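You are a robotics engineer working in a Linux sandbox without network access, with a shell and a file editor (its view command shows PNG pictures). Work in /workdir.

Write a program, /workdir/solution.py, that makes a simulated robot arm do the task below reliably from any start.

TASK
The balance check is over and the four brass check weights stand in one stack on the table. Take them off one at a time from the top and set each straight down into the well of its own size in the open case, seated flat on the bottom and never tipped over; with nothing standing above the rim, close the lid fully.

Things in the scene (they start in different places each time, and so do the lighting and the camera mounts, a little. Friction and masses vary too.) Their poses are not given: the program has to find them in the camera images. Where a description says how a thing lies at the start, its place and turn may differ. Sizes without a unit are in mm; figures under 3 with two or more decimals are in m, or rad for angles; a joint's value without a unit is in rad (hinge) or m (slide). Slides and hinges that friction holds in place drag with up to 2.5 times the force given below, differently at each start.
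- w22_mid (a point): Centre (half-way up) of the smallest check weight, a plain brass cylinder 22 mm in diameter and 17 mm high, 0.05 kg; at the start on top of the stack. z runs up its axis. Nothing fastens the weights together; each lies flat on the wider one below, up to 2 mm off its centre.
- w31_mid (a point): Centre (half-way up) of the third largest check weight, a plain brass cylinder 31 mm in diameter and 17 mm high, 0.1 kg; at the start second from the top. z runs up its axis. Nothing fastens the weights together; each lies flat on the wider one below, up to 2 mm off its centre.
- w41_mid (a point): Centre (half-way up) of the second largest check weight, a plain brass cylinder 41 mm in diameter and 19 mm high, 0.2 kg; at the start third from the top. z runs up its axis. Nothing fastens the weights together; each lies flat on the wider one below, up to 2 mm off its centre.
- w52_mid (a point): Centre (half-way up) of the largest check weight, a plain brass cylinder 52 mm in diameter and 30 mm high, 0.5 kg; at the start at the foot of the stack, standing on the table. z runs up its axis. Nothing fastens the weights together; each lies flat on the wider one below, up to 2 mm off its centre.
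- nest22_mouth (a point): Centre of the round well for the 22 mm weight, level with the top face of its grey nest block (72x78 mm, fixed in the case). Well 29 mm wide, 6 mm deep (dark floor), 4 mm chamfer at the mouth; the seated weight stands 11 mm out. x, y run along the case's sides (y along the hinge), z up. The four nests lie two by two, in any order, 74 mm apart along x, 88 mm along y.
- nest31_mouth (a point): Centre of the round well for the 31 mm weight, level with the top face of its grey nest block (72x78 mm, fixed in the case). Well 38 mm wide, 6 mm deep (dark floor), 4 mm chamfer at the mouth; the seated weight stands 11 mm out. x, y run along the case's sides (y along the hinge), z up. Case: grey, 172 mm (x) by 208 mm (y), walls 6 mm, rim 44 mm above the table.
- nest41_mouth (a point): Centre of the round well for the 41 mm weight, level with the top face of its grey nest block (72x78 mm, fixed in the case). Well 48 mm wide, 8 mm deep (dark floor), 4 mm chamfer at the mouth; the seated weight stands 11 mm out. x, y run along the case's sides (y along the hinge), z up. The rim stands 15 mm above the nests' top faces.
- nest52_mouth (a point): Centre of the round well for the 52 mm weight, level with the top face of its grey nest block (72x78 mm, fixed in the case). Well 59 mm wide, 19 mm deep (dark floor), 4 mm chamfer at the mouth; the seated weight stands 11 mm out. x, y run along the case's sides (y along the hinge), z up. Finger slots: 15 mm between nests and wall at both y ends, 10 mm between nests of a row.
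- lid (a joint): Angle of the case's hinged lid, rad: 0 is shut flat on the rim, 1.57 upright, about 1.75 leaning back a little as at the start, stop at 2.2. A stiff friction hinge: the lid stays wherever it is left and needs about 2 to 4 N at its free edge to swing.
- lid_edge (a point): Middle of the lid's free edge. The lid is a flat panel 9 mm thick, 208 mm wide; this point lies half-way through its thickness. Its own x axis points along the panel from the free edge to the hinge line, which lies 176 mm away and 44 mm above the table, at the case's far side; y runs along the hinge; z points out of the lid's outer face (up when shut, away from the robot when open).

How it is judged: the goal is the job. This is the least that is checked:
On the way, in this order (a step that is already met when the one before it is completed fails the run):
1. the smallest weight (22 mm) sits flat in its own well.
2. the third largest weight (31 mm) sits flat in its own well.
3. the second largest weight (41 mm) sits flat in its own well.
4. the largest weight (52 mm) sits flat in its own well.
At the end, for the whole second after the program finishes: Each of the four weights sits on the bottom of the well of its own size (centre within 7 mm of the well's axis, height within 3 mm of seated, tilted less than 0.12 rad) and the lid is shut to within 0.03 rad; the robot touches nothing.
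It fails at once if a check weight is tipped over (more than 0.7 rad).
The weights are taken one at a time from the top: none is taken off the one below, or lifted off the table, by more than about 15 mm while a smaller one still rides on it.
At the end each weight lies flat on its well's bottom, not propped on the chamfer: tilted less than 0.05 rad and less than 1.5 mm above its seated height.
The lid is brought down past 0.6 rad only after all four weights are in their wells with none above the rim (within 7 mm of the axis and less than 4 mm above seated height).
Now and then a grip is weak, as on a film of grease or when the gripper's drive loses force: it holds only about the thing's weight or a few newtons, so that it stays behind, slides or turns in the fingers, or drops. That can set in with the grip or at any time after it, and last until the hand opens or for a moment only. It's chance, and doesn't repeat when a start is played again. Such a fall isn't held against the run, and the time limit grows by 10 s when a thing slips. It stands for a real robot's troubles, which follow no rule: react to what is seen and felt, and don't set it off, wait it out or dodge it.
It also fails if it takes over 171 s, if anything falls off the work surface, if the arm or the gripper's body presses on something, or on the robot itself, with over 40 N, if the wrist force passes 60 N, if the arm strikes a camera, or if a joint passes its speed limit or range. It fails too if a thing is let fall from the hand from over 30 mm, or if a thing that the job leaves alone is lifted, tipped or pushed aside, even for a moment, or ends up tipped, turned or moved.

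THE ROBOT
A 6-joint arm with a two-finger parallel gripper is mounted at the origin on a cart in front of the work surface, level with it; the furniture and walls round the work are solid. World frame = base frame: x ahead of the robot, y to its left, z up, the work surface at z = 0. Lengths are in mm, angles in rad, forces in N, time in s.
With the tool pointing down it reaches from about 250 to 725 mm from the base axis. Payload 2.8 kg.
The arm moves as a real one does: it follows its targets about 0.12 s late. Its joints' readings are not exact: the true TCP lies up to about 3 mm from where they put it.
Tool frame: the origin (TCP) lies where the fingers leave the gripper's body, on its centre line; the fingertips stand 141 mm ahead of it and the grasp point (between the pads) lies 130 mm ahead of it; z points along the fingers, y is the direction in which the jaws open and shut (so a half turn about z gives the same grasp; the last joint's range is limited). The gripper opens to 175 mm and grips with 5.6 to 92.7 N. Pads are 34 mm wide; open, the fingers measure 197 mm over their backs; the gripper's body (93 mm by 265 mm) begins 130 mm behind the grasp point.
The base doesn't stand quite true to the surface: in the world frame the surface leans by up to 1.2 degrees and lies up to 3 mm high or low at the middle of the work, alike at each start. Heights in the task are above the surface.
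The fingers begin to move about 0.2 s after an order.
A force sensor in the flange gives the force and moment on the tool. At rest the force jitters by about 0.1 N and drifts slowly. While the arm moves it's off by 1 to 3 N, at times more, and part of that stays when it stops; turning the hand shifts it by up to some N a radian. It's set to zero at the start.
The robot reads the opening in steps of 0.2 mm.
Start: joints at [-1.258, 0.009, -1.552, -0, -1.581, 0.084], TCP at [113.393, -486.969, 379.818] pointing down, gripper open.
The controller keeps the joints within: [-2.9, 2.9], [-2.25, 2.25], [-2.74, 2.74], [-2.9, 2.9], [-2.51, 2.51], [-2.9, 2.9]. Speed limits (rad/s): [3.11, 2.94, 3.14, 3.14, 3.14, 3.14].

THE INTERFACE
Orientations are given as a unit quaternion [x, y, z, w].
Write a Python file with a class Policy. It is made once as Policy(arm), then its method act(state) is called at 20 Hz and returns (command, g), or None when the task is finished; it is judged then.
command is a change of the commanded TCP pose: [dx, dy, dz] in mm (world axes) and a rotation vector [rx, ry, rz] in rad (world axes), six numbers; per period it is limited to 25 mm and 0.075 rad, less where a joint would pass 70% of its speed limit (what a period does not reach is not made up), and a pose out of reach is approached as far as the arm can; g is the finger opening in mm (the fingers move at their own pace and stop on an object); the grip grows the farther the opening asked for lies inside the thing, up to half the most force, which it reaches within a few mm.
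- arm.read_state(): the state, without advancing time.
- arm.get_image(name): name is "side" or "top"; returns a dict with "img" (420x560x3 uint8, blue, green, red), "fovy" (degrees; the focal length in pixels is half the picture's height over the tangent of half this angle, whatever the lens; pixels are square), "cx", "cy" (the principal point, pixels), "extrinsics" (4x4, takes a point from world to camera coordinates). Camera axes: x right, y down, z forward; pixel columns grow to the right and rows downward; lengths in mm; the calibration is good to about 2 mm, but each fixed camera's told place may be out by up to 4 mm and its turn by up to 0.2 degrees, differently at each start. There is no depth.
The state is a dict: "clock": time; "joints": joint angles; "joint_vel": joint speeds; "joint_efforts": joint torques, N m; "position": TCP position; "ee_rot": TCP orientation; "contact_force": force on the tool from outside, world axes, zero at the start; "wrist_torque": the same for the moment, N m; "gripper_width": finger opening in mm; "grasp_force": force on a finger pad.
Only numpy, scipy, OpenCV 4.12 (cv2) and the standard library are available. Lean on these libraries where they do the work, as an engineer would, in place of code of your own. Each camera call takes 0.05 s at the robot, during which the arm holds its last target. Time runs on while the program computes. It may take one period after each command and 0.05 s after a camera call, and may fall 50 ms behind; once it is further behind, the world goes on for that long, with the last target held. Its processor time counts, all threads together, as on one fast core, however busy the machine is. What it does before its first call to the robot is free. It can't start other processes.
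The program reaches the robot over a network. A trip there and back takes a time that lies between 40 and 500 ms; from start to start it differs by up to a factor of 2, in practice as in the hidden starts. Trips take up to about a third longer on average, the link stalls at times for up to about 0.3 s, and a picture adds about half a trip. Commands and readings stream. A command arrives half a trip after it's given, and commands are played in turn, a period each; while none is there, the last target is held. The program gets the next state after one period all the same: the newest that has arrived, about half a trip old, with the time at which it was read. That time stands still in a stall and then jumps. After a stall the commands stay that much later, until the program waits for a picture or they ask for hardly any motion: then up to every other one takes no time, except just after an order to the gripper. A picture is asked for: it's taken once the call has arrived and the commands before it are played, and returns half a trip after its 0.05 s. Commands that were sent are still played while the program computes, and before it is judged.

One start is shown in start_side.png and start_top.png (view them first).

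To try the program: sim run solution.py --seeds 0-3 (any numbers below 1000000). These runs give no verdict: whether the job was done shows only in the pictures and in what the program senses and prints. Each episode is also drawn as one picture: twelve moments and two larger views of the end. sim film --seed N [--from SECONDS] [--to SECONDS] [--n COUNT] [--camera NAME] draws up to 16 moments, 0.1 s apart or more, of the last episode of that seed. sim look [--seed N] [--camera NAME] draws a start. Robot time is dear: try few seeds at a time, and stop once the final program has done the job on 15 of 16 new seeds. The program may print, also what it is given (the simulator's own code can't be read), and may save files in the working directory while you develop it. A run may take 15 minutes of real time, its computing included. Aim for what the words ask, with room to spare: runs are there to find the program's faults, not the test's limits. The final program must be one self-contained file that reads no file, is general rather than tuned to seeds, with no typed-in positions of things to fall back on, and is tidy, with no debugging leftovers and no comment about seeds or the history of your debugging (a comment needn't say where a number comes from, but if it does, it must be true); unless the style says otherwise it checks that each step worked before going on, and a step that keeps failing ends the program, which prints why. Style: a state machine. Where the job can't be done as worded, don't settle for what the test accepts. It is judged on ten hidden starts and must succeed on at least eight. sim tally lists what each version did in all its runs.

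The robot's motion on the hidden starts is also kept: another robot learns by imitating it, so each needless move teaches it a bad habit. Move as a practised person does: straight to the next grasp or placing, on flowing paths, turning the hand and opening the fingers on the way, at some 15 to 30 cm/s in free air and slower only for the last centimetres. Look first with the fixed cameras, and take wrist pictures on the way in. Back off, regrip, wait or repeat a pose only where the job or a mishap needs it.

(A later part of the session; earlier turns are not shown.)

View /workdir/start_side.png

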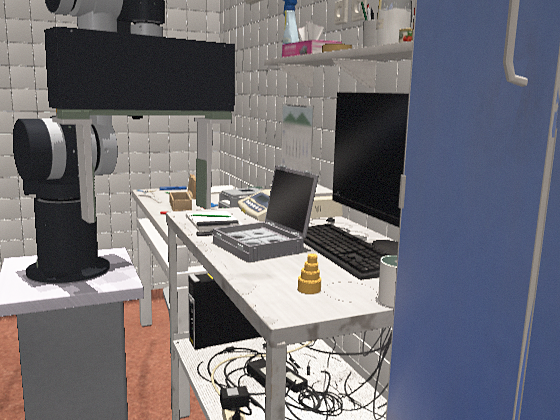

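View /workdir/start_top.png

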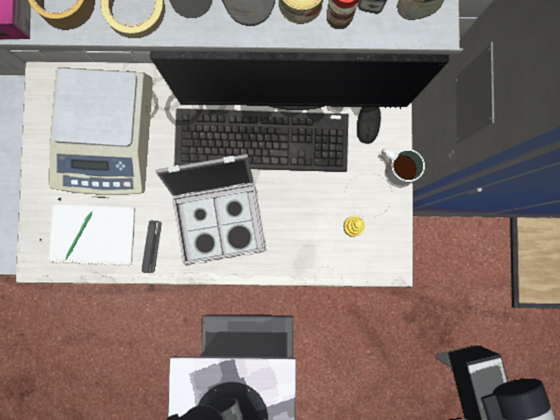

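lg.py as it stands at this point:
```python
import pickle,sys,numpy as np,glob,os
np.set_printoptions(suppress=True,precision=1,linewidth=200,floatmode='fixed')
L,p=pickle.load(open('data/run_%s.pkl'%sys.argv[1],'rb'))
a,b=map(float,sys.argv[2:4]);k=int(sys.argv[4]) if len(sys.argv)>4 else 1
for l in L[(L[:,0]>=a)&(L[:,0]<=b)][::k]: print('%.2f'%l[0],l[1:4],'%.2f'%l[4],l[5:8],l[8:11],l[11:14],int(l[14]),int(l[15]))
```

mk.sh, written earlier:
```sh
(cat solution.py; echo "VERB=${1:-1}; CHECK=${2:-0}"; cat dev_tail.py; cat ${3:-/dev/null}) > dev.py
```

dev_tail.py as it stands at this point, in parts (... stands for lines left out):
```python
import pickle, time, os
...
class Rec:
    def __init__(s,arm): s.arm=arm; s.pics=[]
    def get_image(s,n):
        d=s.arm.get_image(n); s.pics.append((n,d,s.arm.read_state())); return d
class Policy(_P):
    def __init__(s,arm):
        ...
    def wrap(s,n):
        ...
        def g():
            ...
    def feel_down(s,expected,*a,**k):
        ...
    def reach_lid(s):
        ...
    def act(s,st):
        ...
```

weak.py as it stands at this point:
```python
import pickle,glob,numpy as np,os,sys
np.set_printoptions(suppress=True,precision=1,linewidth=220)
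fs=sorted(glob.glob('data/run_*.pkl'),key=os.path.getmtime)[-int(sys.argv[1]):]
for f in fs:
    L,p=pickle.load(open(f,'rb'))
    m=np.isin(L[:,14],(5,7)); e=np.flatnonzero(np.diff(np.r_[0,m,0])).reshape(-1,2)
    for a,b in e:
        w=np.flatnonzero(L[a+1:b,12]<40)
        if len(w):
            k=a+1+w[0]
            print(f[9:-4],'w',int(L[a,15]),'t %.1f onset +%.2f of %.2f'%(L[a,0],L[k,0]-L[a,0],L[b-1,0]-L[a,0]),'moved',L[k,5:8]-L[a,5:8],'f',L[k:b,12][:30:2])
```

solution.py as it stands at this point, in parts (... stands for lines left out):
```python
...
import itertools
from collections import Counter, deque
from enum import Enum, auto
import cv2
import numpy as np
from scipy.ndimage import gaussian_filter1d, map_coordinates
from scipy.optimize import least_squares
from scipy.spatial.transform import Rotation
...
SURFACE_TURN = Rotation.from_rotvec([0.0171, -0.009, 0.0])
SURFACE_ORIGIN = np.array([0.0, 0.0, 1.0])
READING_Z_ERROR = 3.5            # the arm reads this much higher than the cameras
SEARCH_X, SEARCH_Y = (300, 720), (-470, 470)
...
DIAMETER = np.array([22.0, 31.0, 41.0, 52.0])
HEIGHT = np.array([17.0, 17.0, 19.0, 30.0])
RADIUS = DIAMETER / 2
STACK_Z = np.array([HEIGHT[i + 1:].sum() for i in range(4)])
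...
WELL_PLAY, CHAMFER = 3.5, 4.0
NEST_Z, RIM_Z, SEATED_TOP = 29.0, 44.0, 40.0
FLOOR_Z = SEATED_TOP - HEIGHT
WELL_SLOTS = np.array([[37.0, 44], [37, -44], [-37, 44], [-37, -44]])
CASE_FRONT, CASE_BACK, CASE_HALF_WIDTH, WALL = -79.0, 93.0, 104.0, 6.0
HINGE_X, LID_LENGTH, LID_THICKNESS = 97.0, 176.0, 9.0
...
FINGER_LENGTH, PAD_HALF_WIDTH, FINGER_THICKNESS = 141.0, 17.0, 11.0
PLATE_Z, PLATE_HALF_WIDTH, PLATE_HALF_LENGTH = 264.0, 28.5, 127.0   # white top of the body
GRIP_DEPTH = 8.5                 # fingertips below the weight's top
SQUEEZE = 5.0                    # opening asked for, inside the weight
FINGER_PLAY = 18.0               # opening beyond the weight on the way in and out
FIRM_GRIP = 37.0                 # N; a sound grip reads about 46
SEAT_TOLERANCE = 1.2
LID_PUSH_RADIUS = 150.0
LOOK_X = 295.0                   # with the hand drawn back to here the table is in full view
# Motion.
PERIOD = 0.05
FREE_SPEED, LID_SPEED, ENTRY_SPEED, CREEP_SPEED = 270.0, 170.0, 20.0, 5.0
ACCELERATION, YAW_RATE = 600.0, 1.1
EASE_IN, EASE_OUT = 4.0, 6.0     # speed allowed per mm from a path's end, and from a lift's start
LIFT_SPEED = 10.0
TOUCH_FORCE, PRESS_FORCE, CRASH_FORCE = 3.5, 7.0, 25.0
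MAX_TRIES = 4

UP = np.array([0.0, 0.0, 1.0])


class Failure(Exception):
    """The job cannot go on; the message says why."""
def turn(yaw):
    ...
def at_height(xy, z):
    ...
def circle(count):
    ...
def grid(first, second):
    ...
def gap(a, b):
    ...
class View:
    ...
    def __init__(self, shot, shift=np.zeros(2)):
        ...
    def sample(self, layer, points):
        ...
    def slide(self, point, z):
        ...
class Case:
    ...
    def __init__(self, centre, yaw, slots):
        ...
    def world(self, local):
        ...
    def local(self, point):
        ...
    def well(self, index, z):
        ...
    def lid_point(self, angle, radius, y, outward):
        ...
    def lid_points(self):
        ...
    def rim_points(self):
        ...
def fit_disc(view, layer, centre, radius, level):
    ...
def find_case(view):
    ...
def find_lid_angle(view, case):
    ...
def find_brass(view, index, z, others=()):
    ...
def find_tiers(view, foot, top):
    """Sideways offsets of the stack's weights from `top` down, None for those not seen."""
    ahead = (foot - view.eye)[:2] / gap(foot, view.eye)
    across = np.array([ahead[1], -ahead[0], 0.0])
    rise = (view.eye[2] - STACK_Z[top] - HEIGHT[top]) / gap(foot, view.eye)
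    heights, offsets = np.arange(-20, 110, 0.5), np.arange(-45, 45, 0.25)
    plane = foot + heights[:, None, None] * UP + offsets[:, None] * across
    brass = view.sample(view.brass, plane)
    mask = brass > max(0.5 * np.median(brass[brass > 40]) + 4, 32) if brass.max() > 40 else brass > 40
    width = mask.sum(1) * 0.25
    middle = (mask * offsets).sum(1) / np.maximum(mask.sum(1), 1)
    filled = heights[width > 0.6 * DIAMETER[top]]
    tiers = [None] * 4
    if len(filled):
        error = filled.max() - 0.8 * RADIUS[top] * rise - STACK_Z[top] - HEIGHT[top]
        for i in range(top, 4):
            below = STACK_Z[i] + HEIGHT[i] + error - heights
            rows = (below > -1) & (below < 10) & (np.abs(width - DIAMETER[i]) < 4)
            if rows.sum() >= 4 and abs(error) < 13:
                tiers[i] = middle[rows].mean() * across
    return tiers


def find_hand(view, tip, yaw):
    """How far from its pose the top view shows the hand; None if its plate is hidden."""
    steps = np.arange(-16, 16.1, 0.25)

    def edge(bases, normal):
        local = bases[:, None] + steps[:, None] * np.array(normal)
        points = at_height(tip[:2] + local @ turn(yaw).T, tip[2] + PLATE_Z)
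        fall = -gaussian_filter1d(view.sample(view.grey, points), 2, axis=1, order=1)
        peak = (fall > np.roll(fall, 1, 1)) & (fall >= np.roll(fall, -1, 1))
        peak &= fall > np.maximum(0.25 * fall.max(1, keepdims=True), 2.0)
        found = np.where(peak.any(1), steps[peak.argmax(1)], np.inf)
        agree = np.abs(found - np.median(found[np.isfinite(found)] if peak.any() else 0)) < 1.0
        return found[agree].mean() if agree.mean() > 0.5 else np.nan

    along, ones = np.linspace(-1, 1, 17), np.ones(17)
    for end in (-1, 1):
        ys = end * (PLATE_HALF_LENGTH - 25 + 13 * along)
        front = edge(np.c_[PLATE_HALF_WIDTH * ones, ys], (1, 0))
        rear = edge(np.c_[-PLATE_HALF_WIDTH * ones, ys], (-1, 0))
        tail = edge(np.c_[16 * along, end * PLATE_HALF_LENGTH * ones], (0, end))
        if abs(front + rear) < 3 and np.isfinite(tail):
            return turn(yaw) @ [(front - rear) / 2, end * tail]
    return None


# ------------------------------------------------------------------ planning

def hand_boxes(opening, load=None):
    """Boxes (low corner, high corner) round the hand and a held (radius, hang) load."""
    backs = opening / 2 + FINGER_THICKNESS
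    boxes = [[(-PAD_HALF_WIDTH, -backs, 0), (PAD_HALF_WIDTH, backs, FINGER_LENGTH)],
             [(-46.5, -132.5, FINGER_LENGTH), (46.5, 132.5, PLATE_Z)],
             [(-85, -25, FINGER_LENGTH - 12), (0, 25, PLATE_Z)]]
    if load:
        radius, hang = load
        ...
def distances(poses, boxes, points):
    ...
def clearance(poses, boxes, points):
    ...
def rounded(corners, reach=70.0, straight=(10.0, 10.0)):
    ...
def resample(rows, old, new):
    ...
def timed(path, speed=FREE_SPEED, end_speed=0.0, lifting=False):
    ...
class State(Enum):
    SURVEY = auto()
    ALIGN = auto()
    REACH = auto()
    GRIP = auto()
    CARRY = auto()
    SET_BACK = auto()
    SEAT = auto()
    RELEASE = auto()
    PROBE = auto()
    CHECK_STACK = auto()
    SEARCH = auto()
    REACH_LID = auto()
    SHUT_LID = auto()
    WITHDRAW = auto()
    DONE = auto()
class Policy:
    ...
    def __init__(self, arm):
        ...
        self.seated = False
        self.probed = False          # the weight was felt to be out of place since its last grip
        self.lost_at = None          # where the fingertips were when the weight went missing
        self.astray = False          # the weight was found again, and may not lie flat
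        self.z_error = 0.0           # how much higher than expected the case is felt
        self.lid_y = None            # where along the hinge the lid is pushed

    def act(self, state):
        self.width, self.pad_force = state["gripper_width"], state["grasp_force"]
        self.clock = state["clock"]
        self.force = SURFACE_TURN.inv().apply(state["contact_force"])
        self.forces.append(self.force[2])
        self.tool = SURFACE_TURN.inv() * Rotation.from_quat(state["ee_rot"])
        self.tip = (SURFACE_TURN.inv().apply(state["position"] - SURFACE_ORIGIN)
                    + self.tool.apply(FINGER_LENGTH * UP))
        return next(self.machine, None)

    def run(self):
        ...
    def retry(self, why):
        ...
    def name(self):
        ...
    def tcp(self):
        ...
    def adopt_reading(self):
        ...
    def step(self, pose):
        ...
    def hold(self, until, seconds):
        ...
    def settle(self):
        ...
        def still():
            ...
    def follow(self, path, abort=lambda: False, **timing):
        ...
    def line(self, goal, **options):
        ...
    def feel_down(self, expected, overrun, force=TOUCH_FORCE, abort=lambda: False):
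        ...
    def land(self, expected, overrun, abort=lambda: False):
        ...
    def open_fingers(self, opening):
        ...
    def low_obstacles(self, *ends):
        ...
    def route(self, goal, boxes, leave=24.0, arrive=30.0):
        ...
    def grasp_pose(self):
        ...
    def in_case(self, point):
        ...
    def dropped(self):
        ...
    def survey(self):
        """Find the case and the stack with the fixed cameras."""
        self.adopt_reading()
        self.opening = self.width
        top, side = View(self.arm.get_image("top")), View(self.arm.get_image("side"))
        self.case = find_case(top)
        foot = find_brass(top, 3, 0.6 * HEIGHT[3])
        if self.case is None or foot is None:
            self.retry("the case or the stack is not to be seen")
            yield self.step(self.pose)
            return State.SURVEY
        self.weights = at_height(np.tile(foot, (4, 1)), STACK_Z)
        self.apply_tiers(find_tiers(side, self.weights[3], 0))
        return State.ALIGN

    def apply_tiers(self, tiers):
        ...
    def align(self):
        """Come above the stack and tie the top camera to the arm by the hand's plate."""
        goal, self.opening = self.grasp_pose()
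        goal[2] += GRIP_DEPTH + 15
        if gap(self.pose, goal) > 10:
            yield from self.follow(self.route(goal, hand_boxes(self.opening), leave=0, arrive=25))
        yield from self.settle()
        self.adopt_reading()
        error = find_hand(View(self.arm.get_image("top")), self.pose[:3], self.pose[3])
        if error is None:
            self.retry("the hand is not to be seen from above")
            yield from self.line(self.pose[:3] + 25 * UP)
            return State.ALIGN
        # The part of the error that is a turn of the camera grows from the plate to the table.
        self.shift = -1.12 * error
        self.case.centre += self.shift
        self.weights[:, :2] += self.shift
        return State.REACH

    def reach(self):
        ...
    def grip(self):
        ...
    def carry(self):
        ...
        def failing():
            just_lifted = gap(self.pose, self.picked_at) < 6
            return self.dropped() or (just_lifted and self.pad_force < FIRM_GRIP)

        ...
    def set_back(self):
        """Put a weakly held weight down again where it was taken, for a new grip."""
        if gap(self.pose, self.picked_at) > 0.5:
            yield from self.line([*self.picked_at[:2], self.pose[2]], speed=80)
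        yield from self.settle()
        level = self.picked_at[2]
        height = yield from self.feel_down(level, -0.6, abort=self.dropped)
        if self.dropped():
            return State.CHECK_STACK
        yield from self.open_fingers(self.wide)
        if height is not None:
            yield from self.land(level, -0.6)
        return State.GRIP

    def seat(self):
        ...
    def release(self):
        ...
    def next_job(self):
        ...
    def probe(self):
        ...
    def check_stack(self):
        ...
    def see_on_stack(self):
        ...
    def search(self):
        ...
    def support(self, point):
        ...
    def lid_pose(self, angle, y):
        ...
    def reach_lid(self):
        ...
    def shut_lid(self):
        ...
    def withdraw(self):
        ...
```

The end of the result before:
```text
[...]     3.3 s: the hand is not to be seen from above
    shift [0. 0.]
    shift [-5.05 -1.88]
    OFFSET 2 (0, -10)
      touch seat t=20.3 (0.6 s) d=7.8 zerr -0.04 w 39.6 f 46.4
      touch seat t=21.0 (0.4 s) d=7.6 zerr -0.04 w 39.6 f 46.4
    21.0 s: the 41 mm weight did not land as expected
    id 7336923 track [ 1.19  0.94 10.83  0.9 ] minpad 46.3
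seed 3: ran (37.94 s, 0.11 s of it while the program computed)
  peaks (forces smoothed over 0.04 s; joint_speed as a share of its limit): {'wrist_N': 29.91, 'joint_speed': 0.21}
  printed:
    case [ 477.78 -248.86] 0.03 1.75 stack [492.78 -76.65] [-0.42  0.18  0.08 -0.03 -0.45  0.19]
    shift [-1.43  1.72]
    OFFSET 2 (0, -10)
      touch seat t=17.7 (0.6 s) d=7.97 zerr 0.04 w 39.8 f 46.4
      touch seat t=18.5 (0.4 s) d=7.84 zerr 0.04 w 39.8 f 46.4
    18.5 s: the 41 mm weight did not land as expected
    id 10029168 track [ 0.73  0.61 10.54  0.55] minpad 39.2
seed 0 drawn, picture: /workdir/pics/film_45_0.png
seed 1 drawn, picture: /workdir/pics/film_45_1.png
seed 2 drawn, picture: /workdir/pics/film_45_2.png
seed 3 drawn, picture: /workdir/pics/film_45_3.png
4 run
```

```bash
cd /workdir; python3 lg.py 9443884 5 10 2; python3 - <<'E'
from solution import *
import pickle
np.set_printoptions(suppress=True,precision=1,linewidth=220)
L,p=pickle.load(open('data/run_7336923.pkl','rb'))
cv2.imwrite('pics/z.png',np.hstack([cv2.resize(d['img'][130:270,320:470],None,fx=6,fy=6,interpolation=cv2.INTER_NEAREST) for n,d,s in p[2:4]]))
E
```

View /workdir/pics/z.png

```text
5.04 [567.6 -37.4  74.5] -0.42 [567.4 -37.7  74.1] [1.3 2.8 1.7] [21.7  4.4 17.0] 4 0
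5.14 [567.6 -37.4  75.3] -0.42 [567.4 -37.7  74.1] [2.3 4.4 1.1] [20.5 46.4 17.0] 5 0
5.25 [567.6 -37.4  75.9] -0.42 [567.5 -37.8  74.1] [1.9 4.4 0.8] [20.9 25.9 17.0] 6 0
5.34 [567.6 -37.4  75.9] -0.42 [567.4 -37.8  74.1] [2.2 4.6 0.7] [21.7  2.5 40.0] 6 0
5.44 [567.6 -37.4  75.9] -0.42 [567.4 -37.8  74.1] [2.3 4.5 1.1] [21.7  2.2 40.0] 6 0
5.55 [567.6 -37.4  75.9] -0.42 [567.4 -37.8  74.1] [2.0 4.5 0.8] [21.7  2.2 40.0] 6 0
5.65 [567.6 -37.4  75.9] -0.42 [567.0 -37.8  74.1] [ 1.5  4.4 -0.0] [24.7  0.0 40.0] 6 0
5.75 [567.6 -37.4  75.9] -0.42 [567.1 -37.8  74.4] [2.0 4.6 0.5] [37.6  0.0 17.0] 4 0
5.83 [567.6 -37.4  75.9] -0.42 [567.2 -37.8  74.7] [1.9 4.1 0.5] [39.6  0.0 17.0] 4 0
5.94 [567.6 -37.4  75.9] -0.42 [567.3 -37.8  74.9] [1.6 4.4 0.5] [40.0  0.0 17.0] 4 0
6.03 [567.6 -37.4  75.9] -0.42 [567.3 -37.8  74.9] [1.5 4.0 0.5] [39.0  0.0 17.0] 4 0
6.14 [567.6 -37.4  75.9] -0.42 [567.3 -37.8  75.0] [1.3 3.9 0.4] [21.7  4.1 17.0] 4 0
6.24 [567.6 -37.4  76.7] -0.42 [567.3 -37.8  75.0] [ 1.6  4.2 -0.1] [20.5 46.3 17.0] 5 0
6.34 [567.6 -37.4  77.3] -0.42 [567.2 -37.8  75.0] [1.2 4.3 0.1] [20.5 34.7 17.0] 6 0
6.44 [567.6 -37.4  77.3] -0.42 [567.1 -37.8  75.3] [ 1.7  4.6 -0.5] [21.3 13.3 40.0] 6 0
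6.54 [567.6 -37.4  77.3] -0.42 [567.1 -37.8  75.7] [ 2.0  4.4 -0.5] [21.3 13.1 40.0] 6 0
6.64 [567.6 -37.4  77.3] -0.42 [567.2 -37.7  76.0] [ 2.3  4.4 -0.4] [21.3 13.1 40.0] 6 0
6.74 [567.6 -37.4  77.3] -0.42 [567.2 -37.7  76.3] [2.2 4.3 0.3] [23.1  0.0 40.0] 6 0
6.85 [567.6 -37.4  77.3] -0.42 [567.3 -37.7  76.6] [2.3 4.7 0.0] [37.4  0.0 17.0] 4 0
6.95 [567.6 -37.4  77.3] -0.42 [567.4 -37.7  76.8] [ 2.5  4.8 -0.2] [39.6  0.0 17.0] 4 0
7.04 [567.6 -37.4  77.3] -0.42 [567.4 -37.7  76.8] [ 2.5  4.6 -0.1] [40.0  0.0 17.0] 4 0
7.15 [567.6 -37.4  77.3] -0.42 [567.4 -37.7  76.8] [2.5 4.4 0.1] [37.0  0.0 17.0] 4 0
7.24 [567.6 -37.4  77.3] -0.42 [567.4 -37.7  76.8] [2.1 3.5 0.1] [21.7  2.9 17.0] 4 0
7.35 [567.6 -37.4  78.1] -0.42 [567.4 -37.7  76.8] [ 2.3  4.2 -0.2] [20.1 46.3 17.0] 5 0
7.43 [567.6 -37.4  79.8] -0.42 [567.4 -37.8  76.8] [2.6 4.6 0.1] [20.1 46.3 17.0] 5 0
7.54 [567.6 -37.4  79.8] -0.42 [567.3 -37.7  77.3] [ 1.9  4.4 -0.6] [21.5  3.5 17.0] 6 0
7.64 [567.6 -37.4  79.8] -0.42 [567.3 -37.7  78.5] [ 2.4  4.0 -0.3] [21.5  3.2 17.0] 6 0
7.75 [567.6 -37.4  79.8] -0.42 [567.6 -37.7  79.4] [2.6 3.9 0.2] [21.3  3.2 17.0] 6 0
7.85 [567.6 -37.4  78.1] -0.42 [567.6 -37.7  79.4] [ 2.5  4.4 -0.0] [21.3  3.2 17.0] 6 0
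7.95 [567.6 -37.4  78.1] -0.42 [567.5 -37.7  79.4] [ 2.6  4.2 -0.2] [21.3  3.2 17.0] 6 0
8.05 [567.6 -37.4  78.1] -0.42 [567.5 -37.7  79.4] [ 2.6  4.5 -0.0] [21.3  3.2 17.0] 6 0
8.14 [567.6 -37.4  78.1] -0.42 [567.5 -37.7  79.4] [ 2.7  4.3 -0.0] [21.3  3.2 17.0] 6 0
8.25 [567.6 -37.4  78.1] -0.42 [567.6 -37.7  79.4] [ 2.1  4.2 -0.1] [21.3  3.2 17.0] 6 0
8.35 [567.6 -37.4  78.1] -0.42 [568.1 -37.7  79.4] [2.2 3.8 0.5] [21.3  3.2 17.0] 6 0
8.44 [567.6 -37.4  78.1] -0.42 [568.0 -37.7  79.1] [2.0 4.4 0.2] [21.3  3.2 17.0] 6 0
8.54 [567.6 -37.4  77.8] -0.42 [567.9 -37.7  78.8] [2.0 4.3 0.3] [21.3  3.2 17.0] 6 0
8.64 [567.6 -37.4  77.5] -0.42 [567.8 -37.7  78.5] [1.8 4.3 0.6] [21.5  3.2 17.0] 6 0
8.74 [567.6 -37.4  77.3] -0.42 [567.6 -37.7  77.9] [2.3 4.3 0.3] [21.5  3.2 40.0] 6 0
8.84 [567.6 -37.4  77.3] -0.42 [567.5 -37.7  77.4] [2.1 4.3 0.7] [21.5  3.2 40.0] 6 0
8.94 [567.6 -37.4  77.3] -0.42 [567.4 -37.7  76.9] [1.7 4.2 0.6] [21.7  3.2 40.0] 6 0
9.03 [567.6 -37.4  77.3] -0.42 [567.4 -37.7  76.8] [2.2 4.1 0.1] [22.5  0.0 40.0] 6 0
9.14 [567.6 -37.4  77.3] -0.42 [567.3 -37.7  76.7] [2.2 4.5 0.2] [37.2  0.0 17.0] 4 0
9.25 [567.6 -37.4  77.3] -0.42 [567.4 -37.7  76.7] [2.2 4.5 0.1] [39.8  0.0 17.0] 4 0
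9.35 [567.6 -37.4  77.3] -0.42 [567.3 -37.7  76.8] [2.0 4.2 0.1] [40.0  0.0 17.0] 4 0
9.44 [567.6 -37.4  77.3] -0.42 [567.3 -37.7  76.7] [1.7 4.3 0.1] [38.2  0.0 17.0] 4 0
9.54 [567.6 -37.4  77.3] -0.42 [567.4 -37.7  76.8] [ 2.2  4.4 -0.0] [21.7  3.0 17.0] 4 0
9.65 [567.6 -37.4  78.1] -0.42 [567.3 -37.7  76.7] [2.1 4.2 0.1] [20.1 46.4 17.0] 5 0
9.75 [567.6 -37.4  79.7] -0.42 [567.3 -37.8  76.7] [2.1 4.2 0.4] [20.1 46.3 17.0] 5 0
9.85 [567.6 -37.4  83.0] -0.42 [567.4 -37.7  76.8] [1.8 4.4 0.3] [20.1 46.3 17.0] 5 0
9.95 [567.5 -37.6  88.6] -0.42 [567.3 -37.8  76.7] [ 2.1  4.3 -0.1] [20.1 46.3 17.0] 5 0
```

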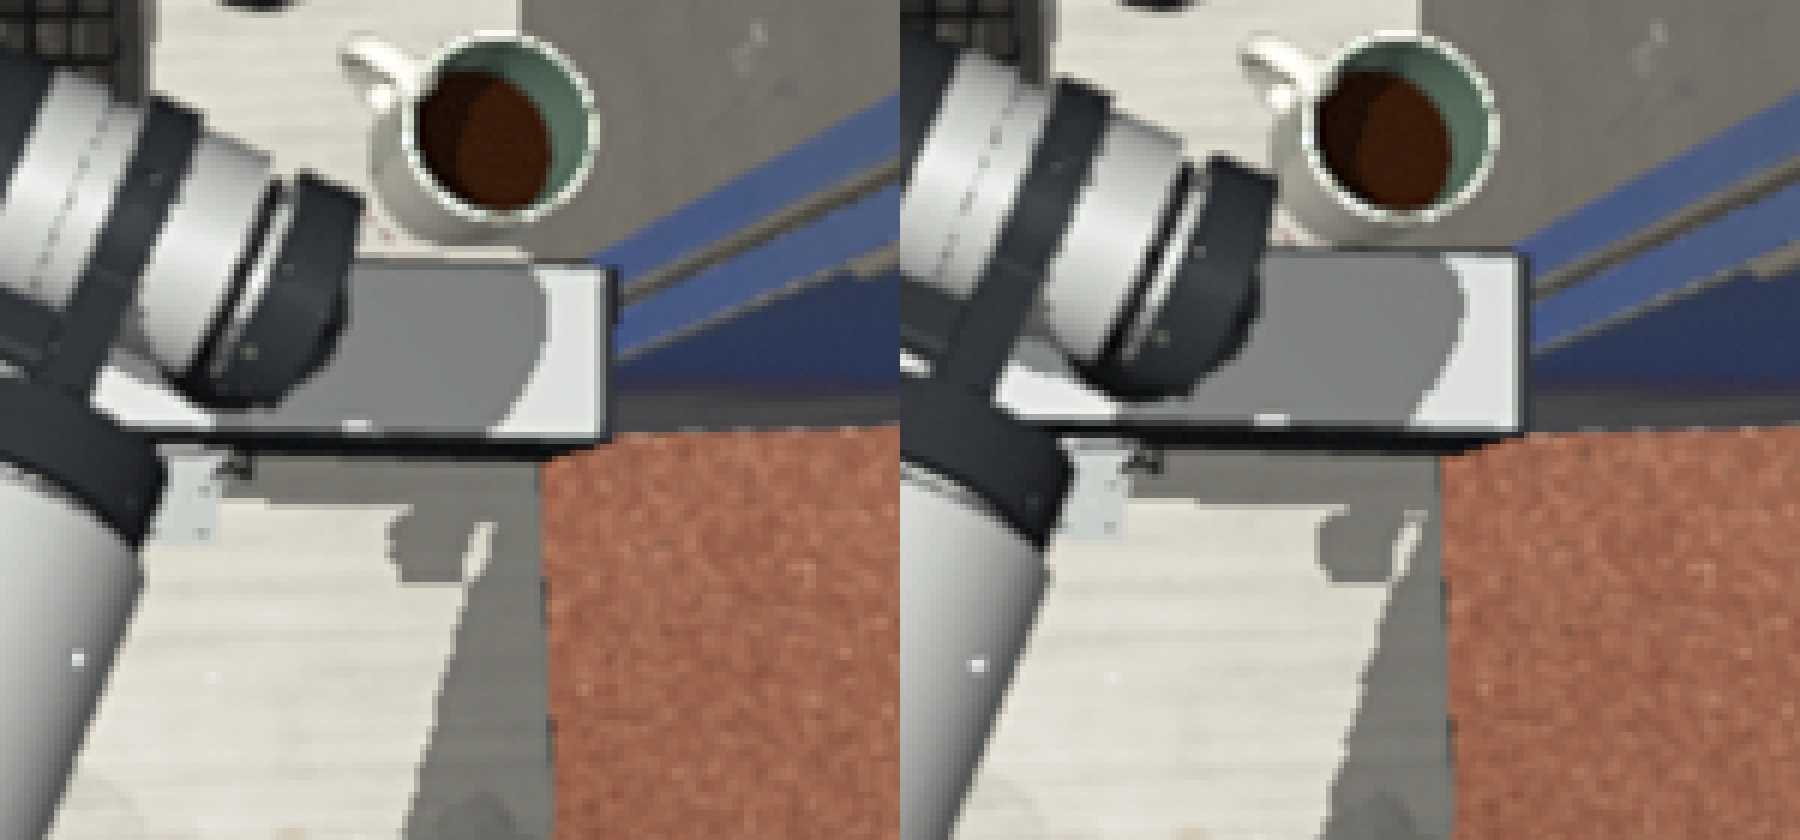

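```bash
cd /workdir; python3 - <<'E'
s=open('solution.py').read()
def R(a,b):
    global s
    assert s.count(a)==1,a
    s=s.replace(a,b)
def between(a,b,new):
    global s
    i=s.index(a); j=s.index(b,i); s=s[:i]+new+s[j:]
R("""            just_lifted = gap(self.pose, self.picked_at) < 6
""","""            just_lifted = self.pose[2] > self.picked_at[2] + 10 and gap(self.pose, self.picked_at) < 8
""")
between("        level = self.picked_at[2]","    def seat",'''        yield from self.feel_down(self.picked_at[2], 0, abort=self.dropped)
        if self.dropped():
            return State.CHECK_STACK
        yield from self.open_fingers(self.wide)
        if abs(self.pose[2] - self.picked_at[2]) > 0.3:
            yield from self.line(self.picked_at)
        return State.GRIP

''')
R("MAX_TRIES = 4","MAX_TRIES = 5")
between("    def edge(bases","# ------------------------------------------------------------------ planning",'''    def edge(bases, normal):
        """Where brightness first falls on the way out from the plate, and the share of rays agreeing."""
        local = bases[:, None] + steps[:, None] * np.array(normal)
        points = at_height(tip[:2] + local @ turn(yaw).T, tip[2] + PLATE_Z)
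        fall = -gaussian_filter1d(view.sample(view.grey, points), 2, axis=1, order=1)
        peak = (fall > np.roll(fall, 1, 1)) & (fall >= np.roll(fall, -1, 1))
        peak &= fall > np.maximum(0.2 * fall.max(1, keepdims=True), 0.8)
        found = steps[peak.argmax(1)][peak.any(1)]
        if not len(found):
            return 0.0, 0.0
        near = np.abs(found - found[:, None]) < 0.8
        agree = near[near.sum(1).argmax()]
        return found[agree].mean(), agree.sum() / len(bases)

    along, ones = np.linspace(-1, 1, 21), np.ones(21)
    for end in (-1, 1):
        tail, tail_share = edge(np.c_[16 * along, end * PLATE_HALF_LENGTH * ones], (0, end))
        ys = end * (PLATE_HALF_LENGTH + tail - 20 + 16 * along)
        front, front_share = edge(np.c_[PLATE_HALF_WIDTH * ones, ys], (1, 0))
        rear, rear_share = edge(np.c_[-PLATE_HALF_WIDTH * ones, ys], (-1, 0))
        if tail_share > 0.5 and min(front_share, rear_share) > 0.3 and abs(front + rear) < 3:
            return turn(yaw) @ [(front - rear) / 2, end * tail]
    return None


''')
R("""        self.adopt_reading()
        error = find_hand(View(self.arm.get_image("top")), self.pose[:3], self.pose[3])
""","""        top = View(self.arm.get_image("top"))
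        self.sense(self.arm.read_state())
        self.adopt_reading()
        error = find_hand(top, self.pose[:3], self.pose[3])
""")
R("""    def act(self, state):
""","""    def act(self, state):
        self.sense(state)
        return next(self.machine, None)

    def sense(self, state):
""")
R("""FINGER_LENGTH * UP))
        return next(self.machine, None)
""","""FINGER_LENGTH * UP))
""")
R("""    mask = brass > max(0.5 * np.median(brass[brass > 40]) + 4, 32) if brass.max() > 40 else brass > 40
""","""    body = brass[brass > 40]
    mask = brass > max(0.5 * np.median(body) + 4 if len(body) else 0, 32)
""")
open('solution.py','w').write(s)
s=open('dev_tail.py').read()
R("    def get_image","    def read_state(s): return s.arm.read_state()\n    def get_image")
open('dev_tail.py','w').write(s)
E
cat > t2.py <<'E'
from solution import *
import pickle,glob,os
np.set_printoptions(suppress=True,precision=1,linewidth=220)
def one(d,st):
    p=Policy(None);p.sense(st);p.adopt_reading();e=find_hand(View(d),p.pose[:3],p.pose[3]);return None if e is None else (-1.12*e).round(1).tolist()
for n in ('m0','m1','m6','m9','r6'):
    print(n,[one(p['top'],p['st']) for p in pickle.load(open(f'data/{n}.pkl','rb'))[1][n[0]=='m':]])
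o={}
for f in sorted(glob.glob('data/run_*.pkl'),key=os.path.getmtime):
    p=pickle.load(open(f,'rb'))[1]; o.setdefault(round(p[0][1]['extrinsics'][0,3],1),[]).append(one(*p[2][1:]))
for k,v in o.items(): print(k,v)
E
python3 t2.py
```

```text
m0 [[-7.3, -6.6], [-7.3, -6.5], [-7.1, -7.1], [-7.2, -7.0], [-7.2, -7.0]]
m1 [[-1.7, -12.1], [-1.7, -12.0], [-2.5, -11.7], [-2.3, -11.9], [-2.5, -12.0]]
m6 [[-5.2, -4.5], [-5.2, -4.7], [-4.8, -5.4], [-4.8, -5.4], [-4.8, -5.6]]
m9 [[-10.5, -8.7], [-10.5, -8.9], [-11.1, -7.8], [-10.8, -7.5], [-10.7, -7.7]]
r6 [[-4.9, -4.6], [-5.7, -5.7], [-5.2, -5.5], [-5.3, -6.8], [-4.0, -6.7], [-5.4, -4.0]]
-107.0 [[1.9, -6.5], [1.8, -6.7], [1.8, -6.7]]
-102.1 [[-0.6, -1.9], [-0.6, -2.1]]
-93.3 [[-4.5, -2.7], [-4.5, -2.7], [-4.5, -2.8], [-4.7, -2.6]]
-102.5 [[3.2, -3.9], [3.2, -3.9]]
-100.4 [[-1.8, 2.0], [-1.9, 1.9], [-1.9, 1.8], [-1.8, 1.9]]
-128.6 [[-2.6, 0.3], [-2.7, 0.3]]
-126.6 [[-1.4, -1.8], [-1.4, -1.8]]
-104.9 [[-1.4, -0.6], [-1.3, -0.4]]
-97.0 [[-7.0, -3.3], [-7.0, -3.4]]
-97.9 [[-4.4, -2.4], [-4.4, -2.5]]
```

```bash
cd /workdir; sh mk.sh 0 1; sim run dev.py --seeds 100-105 | grep -v drawn
```

```bash
cd /workdir; sed -n '/state machine$/,$p' solution.py; awk 'length>100{print FILENAME": "FNR": "length}' solution.py
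```

```text
seed 100: ran (44.98 s, 0.12 s of it while the program computed)
  peaks (forces smoothed over 0.04 s; joint_speed as a share of its limit): {'wrist_N': 15.68, 'joint_speed': 0.31}
  printed:
    case [465.17  70.12] -0.18 1.74 stack [ 481.29 -209.33] [ 0.23 -0.1   1.28 -0.57  0.95 -0.43]
    shift [-0.09  4.61]
    11.3 s: the grip on the 31 mm weight gave way
      touch set_back t=13.0 (1.3 s) d=None zerr 0.00 w 29.9 f 29.6
    14.2 s: the grip on the 31 mm weight gave way
      touch set_back t=15.9 (1.2 s) d=None zerr 0.00 w 30.0 f 25.2
    resid [[-1.4, 0.1], [-2.1, 0.5], [-1.4, 0.2], [-1.4, 0.3]]
    id 13278548 track [0.59 0.48 0.45 0.78] minpad 25.2
seed 101: ran (39.31 s, 0.13 s of it while the program computed)
  peaks (forces smoothed over 0.04 s; joint_speed as a share of its limit): {'wrist_N': 14.39, 'joint_speed': 0.38}
  printed:
    case [ 469.87 -275.09] 0.04 1.7 stack [570.03 -58.72] [-0.55  0.24 -0.73  0.32 -0.38  0.17]
    shift [-1.98 -2.12]
    resid [[0.2, -0.9], [-0.7, -0.7], [-0.1, -0.4], [-0.1, -0.9]]
    id 4931766 track [1.34 1.22 0.75 0.56] minpad 46.3
seed 102: ran (38.17 s, 0.13 s of it while the program computed)
  peaks (forces smoothed over 0.04 s; joint_speed as a share of its limit): {'wrist_N': 18.53, 'joint_speed': 0.37}
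  printed:
    case [468.23  90.5 ] -0.08 1.67 stack [ 533.58 -114.79] [-1.01  0.43 -0.72  0.31  0.54 -0.23]
    shift [-6.58 -4.77]
    resid [[-1.5, 0.2], [-2.9, -0.1], [-2.6, 0.3], [-1.3, 0.3]]
    id 13079217 track [1.35 0.95 0.56 0.98] minpad 38.1
seed 103: ran (45.72 s, 0.12 s of it while the program computed)
  peaks (forces smoothed over 0.04 s; joint_speed as a share of its limit): {'wrist_N': 14.15, 'joint_speed': 0.23}
  printed:
    case [ 454.15 -177.88] 0.14 1.68 stack [548.48  43.21] [ 0.66 -0.27  1.57 -0.63 -0.17  0.07]
    shift [ -1.18 -10.65]
    resid [[3.1, 0.1], [1.0, -0.5], [0.2, -1.1], [0.7, -0.8]]
    id 582193 track [0.52 0.4  0.76 0.59] minpad 46.3
seed 104: ran (40.03 s, 0.1 s of it while the program computed)
  peaks (forces smoothed over 0.04 s; joint_speed as a share of its limit): {'wrist_N': 14.47, 'joint_speed': 0.31}
  printed:
    case [484.89  76.33] -0.15 1.66 stack [ 453.17 -116.75] [ 0.93 -0.35  2.4  -0.9   1.65 -0.62]
    shift [ 2.65 -1.44]
    10.6 s: the grip on the 31 mm weight gave way
      touch set_back t=11.0 (0.0 s) d=None zerr 0.02 w 26.1 f 0.0
    check_stack -> REACH [ 456.53 -118.45   49.  ]
    resid [[-0.8, -0.8], [-0.1, -0.9], [-1.1, -1.0], [-0.7, -0.7]]
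    id 1324705 track [0.76 0.5  0.46 0.8 ] minpad 8.5
seed 105: ran (39.11 s, 0.08 s of it while the program computed)
  peaks (forces smoothed over 0.04 s; joint_speed as a share of its limit): {'wrist_N': 17.01, 'joint_speed': 0.31}
  printed:
    case [464.77 -11.12] -0.0 1.68 stack [ 426.01 -277.9 ] [-1.32  0.53 -1.34  0.54 -0.64  0.26]
    shift [-4.22 -8.68]
    resid [[0.3, 0.2], [-0.0, 0.2], [-0.3, 0.1], [-0.1, 0.1]]
    id 12590268 track [0.46 1.25 0.8  1.08] minpad 46.3
6 run
```

```text
# ------------------------------------------------------------- state machine

class State(Enum):
    SURVEY = auto()
    ALIGN = auto()
    REACH = auto()
    GRIP = auto()
    CARRY = auto()
    SET_BACK = auto()
    SEAT = auto()
    RELEASE = auto()
    PROBE = auto()
    CHECK_STACK = auto()
    SEARCH = auto()
    REACH_LID = auto()
    SHUT_LID = auto()
    WITHDRAW = auto()
    DONE = auto()


class Policy:
    """Each state is a generator that yields commands and returns the next state."""

    def __init__(self, arm):
        self.arm = arm
        self.machine = self.run()
        self.tries = Counter()
        self.forces = deque(maxlen=4)
        self.shift = np.zeros(2)     # top camera's error against the arm
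        self.index = 0               # the weight in work
        self.case = None
        self.weights = None          # centres of the weights' undersides
        self.pose = None             # commanded x, y, z, yaw
        self.tilt = None             # commanded tool's lean from the surface normal
        self.opening = None
        self.hang = None             # held weight's underside below the fingertips
        self.aside = 0.0             # fingertips' offset from the weight's axis, across the pads
        self.picked_at = None        # hand pose at the last grip
        self.wide = None             # opening before the last grip
        self.seated = False
        self.probed = False          # the weight was felt to be out of place since its last grip
        self.lost_at = None          # where the fingertips were when the weight went missing
        self.astray = False          # the weight was found again, and may not lie flat
        self.z_error = 0.0           # how much higher than expected the case is felt
        self.lid_y = None            # where along the hinge the lid is pushed

    def act(self, state):
        self.sense(state)
        return next(self.machine, None)

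    def sense(self, state):
        self.width, self.pad_force = state["gripper_width"], state["grasp_force"]
        self.clock = state["clock"]
        self.force = SURFACE_TURN.inv().apply(state["contact_force"])
        self.forces.append(self.force[2])
        self.tool = SURFACE_TURN.inv() * Rotation.from_quat(state["ee_rot"])
        self.tip = (SURFACE_TURN.inv().apply(state["position"] - SURFACE_ORIGIN)
                    + self.tool.apply(FINGER_LENGTH * UP))

    def run(self):
        state = State.SURVEY
        try:
            while state is not State.DONE:
                state = yield from getattr(self, state.name.lower())()
        except Failure as failure:
            print(f"Stopped in {state.name}: {failure}")

    def retry(self, why):
        self.tries[why] += 1
        if self.tries[why] >= MAX_TRIES:
            raise Failure(f"{why}, {MAX_TRIES} times")
        print(f"{self.clock:.1f} s: {why}")

    @property
    def name(self):
        return f"the {DIAMETER[self.index]:.0f} mm weight"

    # ---- motion

    def tcp(self):
        tool = Rotation.from_rotvec(self.tilt) * Rotation.from_euler("xz", [np.pi, self.pose[3]])
        return self.pose[:3] - tool.apply(FINGER_LENGTH * UP), tool

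    def adopt_reading(self):
        """Take the pose read at rest as the commanded one."""
        x_axis = self.tool.apply([1.0, 0.0, 0.0])
        yaw = np.arctan2(x_axis[1], x_axis[0])
        self.pose = np.r_[self.tip, yaw]
        self.tilt = (self.tool * Rotation.from_euler("xz", [np.pi, yaw]).inv()).as_rotvec()

    def step(self, pose):
        position, tool = self.tcp()
        self.pose, self.tilt = np.array(pose, float), 0.9 * self.tilt
        new_position, new_tool = self.tcp()
        change = SURFACE_TURN.apply([new_position - position, (new_tool * tool.inv()).as_rotvec()])
        return change.ravel(), float(self.opening)

    def hold(self, until, seconds):
        """Stay put until a condition is met; False if the time ran out."""
        end = self.clock + seconds
        while not until():
            if self.clock > end:
                return False
            yield self.step(self.pose)
        return True

    def settle(self):
        tips = deque(maxlen=3)

        def still():
            if not tips or self.clock > tips[-1][0]:
                tips.append((self.clock, self.tip))
            return (len(tips) == 3 and np.linalg.norm(self.tip - tips[0][1]) < 0.4
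                    and np.linalg.norm(self.tip - self.pose[:3]) < 3)

        yield from self.hold(still, 1.5)

    def follow(self, path, abort=lambda: False, **timing):
        """Run along a path; on `abort` brake along it and return False."""
        poses = timed(path, **timing)
        calm = self.force
        for k, pose in enumerate(poses):
            if np.linalg.norm(self.force - calm) > CRASH_FORCE:
                yield self.step(np.r_[self.tip, self.pose[3]])
                raise Failure("the hand ran into something")
            if abort():
                count = int(np.linalg.norm(pose[:3] - self.pose[:3]) / PERIOD / 60)
                braking = k - 1 + np.cumsum(np.arange(count, 0, -1) / (count + 1))
                for slower in resample(poses, np.arange(len(poses)), braking):
                    yield self.step(slower)
                return False
            yield self.step(pose)
        return True

    def line(self, goal, **options):
        return self.follow(rounded([self.pose, np.r_[goal[:3], self.pose[3]]]), **options)

    def feel_down(self, expected, overrun, force=TOUCH_FORCE, abort=lambda: False):
        """Lower the hand until it touches; return that height, or None without a touch."""
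        yield from self.hold(lambda: self.tip[2] < self.pose[2] + 5, 2.0)
        calm = np.mean(self.forces)
        end = self.clock + 8
        while self.tip[2] > expected - overrun and self.clock < end and not abort():
            felt = self.force[2] - calm
            if felt > force:
                height = self.tip[2]
                yield self.step([*self.pose[:2], height + 0.2, self.pose[3]])
                return height
            calm += 0.1 * np.clip(felt, -1, 1)
            # The arm is stiff: its target must not get far ahead of what has been felt.
            brisk = max(self.pose[2] - ENTRY_SPEED * PERIOD, expected + 0.8, self.tip[2] - 4)
            creep = max(self.pose[2] - CREEP_SPEED * PERIOD, self.tip[2] - 1.0)
            yield self.step([*self.pose[:2], min(self.pose[2], brisk, creep), self.pose[3]])
        return None

    def land(self, expected, overrun, abort=lambda: False):
        """Like feel_down, but a touch that comes too early is confirmed by pressing harder."""
        height = yield from self.feel_down(expected, overrun, abort=abort)
        if height is not None and height > expected + SEAT_TOLERANCE:
            yield from self.hold(lambda: False, 0.3)
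            height = yield from self.feel_down(expected, overrun, PRESS_FORCE, abort)
        return height

    def open_fingers(self, opening):
        self.opening = opening
        if not (yield from self.hold(lambda: self.width > opening - 8, 2.5)):
            raise Failure("the fingers do not open")

    # ---- routes

    def low_obstacles(self, *ends):
        """Points on the rim and on the weights, but for those at the route's ends."""
        points = [self.case.rim_points()]
        for i, base in enumerate(self.weights):
            if i != self.index and all(gap(base, end) > 12 for end in ends):
                points.append(at_height(base[:2] + RADIUS[i] * circle(12), base[2] + HEIGHT[i]))
        return np.vstack(points)

    def route(self, goal, boxes, leave=24.0, arrive=30.0):
        """The shortest up-over-down path to a pose that keeps clear of the case and weights."""
        start, lid = self.pose, self.case.lid_points()
        low = self.low_obstacles(start, goal)
        ends = np.array([start, goal])
        lid_margin = min(12, clearance(ends, boxes, lid) - 1)
        low = low[distances(ends, boxes, low) > 9]   # what is next to an end is passed vertically
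        back = np.r_[-turn(self.case.yaw)[:, 0], 0, 0]
        floor = RIM_Z + 12 - boxes[:, 0, 2].min()
        options = []
        for extra, bow in itertools.product((0, 15, 30, 50, 110, 200), (0, 30, 60, 100, 150)):
            first, last = start.copy(), goal.copy()
            first[2] = max(start[2] + leave, floor + extra)
            last[2] = max(goal[2] + arrive, floor + extra)
            via = [(first + last) / 2 + bow * back] if bow else []
            corners = np.array([start, first, *via, last, goal])
            options.append((np.linalg.norm(np.diff(corners[:, :3], axis=0), axis=1).sum(), corners))
        for _, corners in sorted(options, key=lambda option: option[0]):
            path = rounded(corners)
            if (clearance(path[::12], boxes, lid) > max(lid_margin, 0)
                    and clearance(path[::6], boxes, low) > 6):
                return path
        raise Failure("there is no clear way past the case")

    def grasp_pose(self):
        """Pose and opening for the weight in work, turned from the case's yaw only as needed."""
        base = self.weights[self.index]
        z = base[2] + HEIGHT[self.index] - GRIP_DEPTH
        if self.in_case(base):
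            z = max(z, NEST_Z + 2)
        # Height, finger play, room to the lid and room to the rest, roomiest first.
        options = [(z, FINGER_PLAY, 16, 6), (z, 12, 8, 2), (z, 8, 3, 0.5)]
        if self.astray:
            options.insert(0, (z, 2 * FINGER_PLAY, 16, 6))
        if self.in_case(base):
            options.append((max(z, RIM_Z + 2.5), FINGER_PLAY, 8, 2))
        lid, low = self.case.lid_points(), self.low_obstacles(base)
        yaws = self.case.yaw + np.array(sorted(np.arange(-1.6, 1.61, 0.1), key=abs))
        for (height, play, lid_margin, low_margin), aside in itertools.product(options, (0, -8, 8)):
            opening = DIAMETER[self.index] + play
            boxes = hand_boxes(opening)
            for yaw in yaws:
                pose = np.array([*(base[:2] + aside * turn(yaw)[:, 0]), height, yaw])
                if (clearance(pose[None], boxes, low) > low_margin
                        and clearance(pose[None], boxes, lid) > lid_margin):
                    self.aside = aside
                    return pose, opening
        raise Failure(f"{self.name} lies where the fingers cannot get round it")

    def in_case(self, point):
        x, y = self.case.local(point)
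        return CASE_FRONT < x < CASE_BACK and abs(y) < CASE_HALF_WIDTH

    def dropped(self):
        """Whether the fingers have closed past the weight."""
        if self.width > DIAMETER[self.index] - 0.6 * SQUEEZE:
            self.lost_at = self.tip
            return False
        return True

    # ---- states

    def survey(self):
        """Find the case and the stack with the fixed cameras."""
        self.adopt_reading()
        self.opening = self.width
        top, side = View(self.arm.get_image("top")), View(self.arm.get_image("side"))
        self.case = find_case(top)
        foot = find_brass(top, 3, 0.6 * HEIGHT[3])
        if self.case is None or foot is None:
            self.retry("the case or the stack is not to be seen")
            yield self.step(self.pose)
            return State.SURVEY
        self.weights = at_height(np.tile(foot, (4, 1)), STACK_Z)
        self.apply_tiers(find_tiers(side, self.weights[3], 0))
        return State.ALIGN

    def apply_tiers(self, tiers):
        """Place the stack's upper weights relative to the lowest one that was seen."""
        seen = [i for i in range(3, -1, -1) if tiers[i] is not None]
        for lower, upper in zip(seen, seen[1:]):
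            self.weights[self.index:upper + 1, :2] = (self.weights[lower]
                                                      + tiers[upper] - tiers[lower])[:2]

    def align(self):
        """Come above the stack and tie the top camera to the arm by the hand's plate."""
        goal, self.opening = self.grasp_pose()
        goal[2] += GRIP_DEPTH + 15
        if gap(self.pose, goal) > 10:
            yield from self.follow(self.route(goal, hand_boxes(self.opening), leave=0, arrive=25))
        yield from self.settle()
        top = View(self.arm.get_image("top"))
        self.sense(self.arm.read_state())
        self.adopt_reading()
        error = find_hand(top, self.pose[:3], self.pose[3])
        if error is None:
            self.retry("the hand is not to be seen from above")
            yield from self.line(self.pose[:3] + 25 * UP)
            return State.ALIGN
        # The part of the error that is a turn of the camera grows from the plate to the table.
        self.shift = -1.12 * error
        self.case.centre += self.shift
        self.weights[:, :2] += self.shift
        return State.REACH

    def reach(self):
        """Bring the open fingers round the weight in work."""
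        goal, self.opening = self.grasp_pose()
        above = goal + [0, 0, GRIP_DEPTH + 3, 0]
        if self.astray:
            yield from self.follow(self.route(above + [0, 0, 12, 0], hand_boxes(self.opening)),
                                   end_speed=ENTRY_SPEED)
            height = yield from self.land(goal[2], -0.8)
            if height is not None and height > goal[2] + 3:
                self.retry(f"a finger came down on something by {self.name}")
                return State.SEARCH
        elif gap(self.pose, goal) < 15 and self.pose[2] > above[2] + 2:
            yield from self.open_fingers(self.opening)
            yield from self.follow(rounded([self.pose, above, goal], straight=(0, GRIP_DEPTH)))
        else:
            yield from self.follow(self.route(goal, hand_boxes(self.opening)))
        return State.GRIP

    def grip(self):
        """Close on the weight and check the width and the force of the grip."""
        diameter = DIAMETER[self.index]
        wide, self.opening = self.opening, diameter - SQUEEZE
        yield from self.hold(lambda: self.width < diameter + 1 or self.pad_force > FIRM_GRIP, 2.0)
        firm = yield from self.hold(lambda: self.pad_force > FIRM_GRIP, 0.25)
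        between = abs(self.width - diameter) < 3
        if firm and between:
            self.hang = self.tip[2] - self.weights[self.index, 2]
            self.picked_at, self.wide, self.probed = self.pose.copy(), wide, False
            return State.CARRY
        self.retry(f"no firm grip on {self.name}")
        yield from self.open_fingers(wide)
        return State.GRIP if between else State.SEARCH

    def carry(self):
        """Take the weight to just above the mouth of its well."""
        x, y = self.case.slots[self.index]
        goal = np.r_[self.case.world([x + self.aside, y, NEST_Z + 2 + self.hang]), self.case.yaw]
        boxes = hand_boxes(DIAMETER[self.index], (RADIUS[self.index], self.hang))

        def failing():
            just_lifted = self.pose[2] > self.picked_at[2] + 10 and gap(self.pose, self.picked_at) < 8
            return self.dropped() or (just_lifted and self.pad_force < FIRM_GRIP)

        path = self.route(goal, boxes)
        if (yield from self.follow(path, failing, end_speed=ENTRY_SPEED, lifting=True)):
            return State.SEAT
        self.retry(f"the grip on {self.name} gave way")
        if gap(self.lost_at, self.picked_at) < 10:
            return State.SET_BACK
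        return State.PROBE if gap(self.lost_at, goal) < 5 else State.SEARCH

    def set_back(self):
        """Put a weakly held weight down again where it was taken, for a new grip."""
        if gap(self.pose, self.picked_at) > 0.5:
            yield from self.line([*self.picked_at[:2], self.pose[2]], speed=80)
        yield from self.settle()
        yield from self.feel_down(self.picked_at[2], 0, abort=self.dropped)
        if self.dropped():
            return State.CHECK_STACK
        yield from self.open_fingers(self.wide)
        if abs(self.pose[2] - self.picked_at[2]) > 0.3:
            yield from self.line(self.picked_at)
        return State.GRIP

    def seat(self):
        """Lower the weight until it touches; the height tells whether that is the bottom."""
        expected = FLOOR_Z[self.index] + self.hang + self.z_error
        height = yield from self.land(expected, 4, abort=self.dropped)
        landed = height is not None and abs(height - expected) < SEAT_TOLERANCE
        self.seated = landed and not self.astray
        if self.seated:
            self.z_error += 0.5 * (height - expected)
        elif not landed:
            self.retry(f"{self.name} did not land as expected")
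        return State.RELEASE

    def release(self):
        following = min(self.index + 1, 3)
        yield from self.open_fingers(DIAMETER[following] + FINGER_PLAY)
        return self.next_job() if self.seated else State.PROBE

    def next_job(self):
        self.weights[self.index] = self.case.well(self.index, FLOOR_Z[self.index])
        if self.index == 3:
            return State.REACH_LID
        self.index, self.astray = self.index + 1, False
        return State.REACH

    def probe(self):
        """After a doubtful landing, feel the height of the weight's top with shut fingers."""
        i = self.index
        goal = self.case.well(i, max(FLOOR_Z[i] + DIAMETER[i], NEST_Z + HEIGHT[i]) + 4)
        if gap(self.pose, goal) > 15:
            self.opening = 0.0
            yield from self.follow(self.route(np.r_[goal, self.case.yaw], hand_boxes(self.width)))
        else:
            yield from self.line(goal)
            self.opening = 0.0
        yield from self.hold(lambda: self.width < 3, 2.0)
        expected = SEATED_TOP + self.z_error
        height = yield from self.land(expected, 3)
        if height is None or abs(height - expected) > SEAT_TOLERANCE:
            self.probed = True
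            return State.SEARCH
        yield from self.line(self.pose[:3] + 5 * UP)
        return self.next_job()

    def check_stack(self):
        """See from the side whether a weight lost at the lift has stayed on the stack."""
        if self.astray:
            return State.SEARCH
        yield from self.line([*self.pose[:2], max(self.pose[2], self.picked_at[2] + GRIP_DEPTH + 18)])
        yield from self.settle()
        return State.REACH if self.see_on_stack() else State.SEARCH

    def see_on_stack(self):
        tiers = find_tiers(View(self.arm.get_image("side")), self.weights[3], self.index)
        if tiers[self.index] is None:
            return False
        self.apply_tiers(tiers)
        self.weights[self.index, 2] = STACK_Z[self.index]
        return True

    def search(self):
        """Draw the hand out of the top camera's way and find the weight where it fell."""
        goal = np.array([LOOK_X, self.pose[1], max(self.pose[2] + 24, 100), self.case.yaw])
        if gap(self.pose, goal) > 10:
            yield from self.follow(self.route(goal, hand_boxes(self.opening), arrive=0))
        yield from self.settle()
        self.astray = True
        others = [(base + HEIGHT[i] * UP, RADIUS[i])
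                  for i, base in enumerate(self.weights) if i != self.index]
        top = View(self.arm.get_image("top"), self.shift)
        found = find_brass(top, self.index, NEST_Z, others)
        if found is not None:
            z = self.support(found)
            self.weights[self.index] = at_height(top.slide(found, z + 0.7 * HEIGHT[self.index]), z)
            in_well = gap(self.weights[self.index], self.case.well(self.index, 0)) < WELL_PLAY + 1
            return State.PROBE if in_well and not self.probed else State.REACH
        if self.index < 3 and self.see_on_stack():
            return State.REACH
        self.retry(f"{self.name} is not to be seen")
        return State.SEARCH

    def support(self, point):
        """Height of what the weight in work stands on at a place."""
        for i in range(self.index, 4):
            if gap(point, self.case.well(i, 0)) < RADIUS[i] + WELL_PLAY + 2 - RADIUS[self.index]:
                return FLOOR_Z[i]
        return NEST_Z if self.in_case(point) else 0.0

    def lid_pose(self, angle, y):
        """Hand pose at which the fingertips' near edge bears on the lid's outer face."""
        edge = self.case.lid_point(angle, LID_PUSH_RADIUS, y, LID_THICKNESS)
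        return np.r_[edge[:2] + PAD_HALF_WIDTH * turn(self.case.yaw)[:, 0], edge[2], self.case.yaw]

    def reach_lid(self):
        """Go over the lid's free edge and down behind it."""
        case = self.case
        self.lid_y = min((-40, 40), key=lambda y: np.linalg.norm(case.world([HINGE_X, y, 0])))
        edge = case.lid_point(case.lid_angle, LID_LENGTH, self.lid_y, LID_THICKNESS)
        x, over = case.local(edge)[0], edge[2] + 24
        behind = x + PAD_HALF_WIDTH + 13
        corners = [[*case.local(self.pose), 110], [x - 55, self.lid_y, over],
                   [behind, self.lid_y, over], [behind, self.lid_y, RIM_Z + LID_PUSH_RADIUS + 6]]
        poses = [np.r_[case.world(corner), case.yaw] for corner in corners]
        yield from self.follow(rounded([self.pose, *poses], straight=(15, 8)))
        return State.SHUT_LID

    def shut_lid(self):
        """Draw the lid upright, swing it down and press until it meets the rim."""
        arc = [self.lid_pose(angle, self.lid_y) for angle in np.linspace(np.pi / 2, 0.03, 240)]
        path = np.vstack([rounded([self.pose, arc[0], arc[10]], straight=(0, 0))[:-1], arc[10:]])
        yield from self.follow(path, speed=LID_SPEED, end_speed=ENTRY_SPEED)
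        expected = RIM_Z + LID_THICKNESS + self.z_error
        while True:
            height = yield from self.feel_down(expected, 4, PRESS_FORCE)
            if height is None:
                raise Failure("the lid is not under the fingers")
            if height < expected + 2:
                return State.WITHDRAW
            if self.force[2] > CRASH_FORCE:
                raise Failure("something keeps the lid from shutting")
            self.retry("the lid stops short of the rim")

    def withdraw(self):
        yield from self.line(self.pose[:3] + 45 * UP)
        yield from self.settle()
        return State.DONE
solution.py: 261: 105
solution.py: 679: 102
solution.py: 750: 102
```

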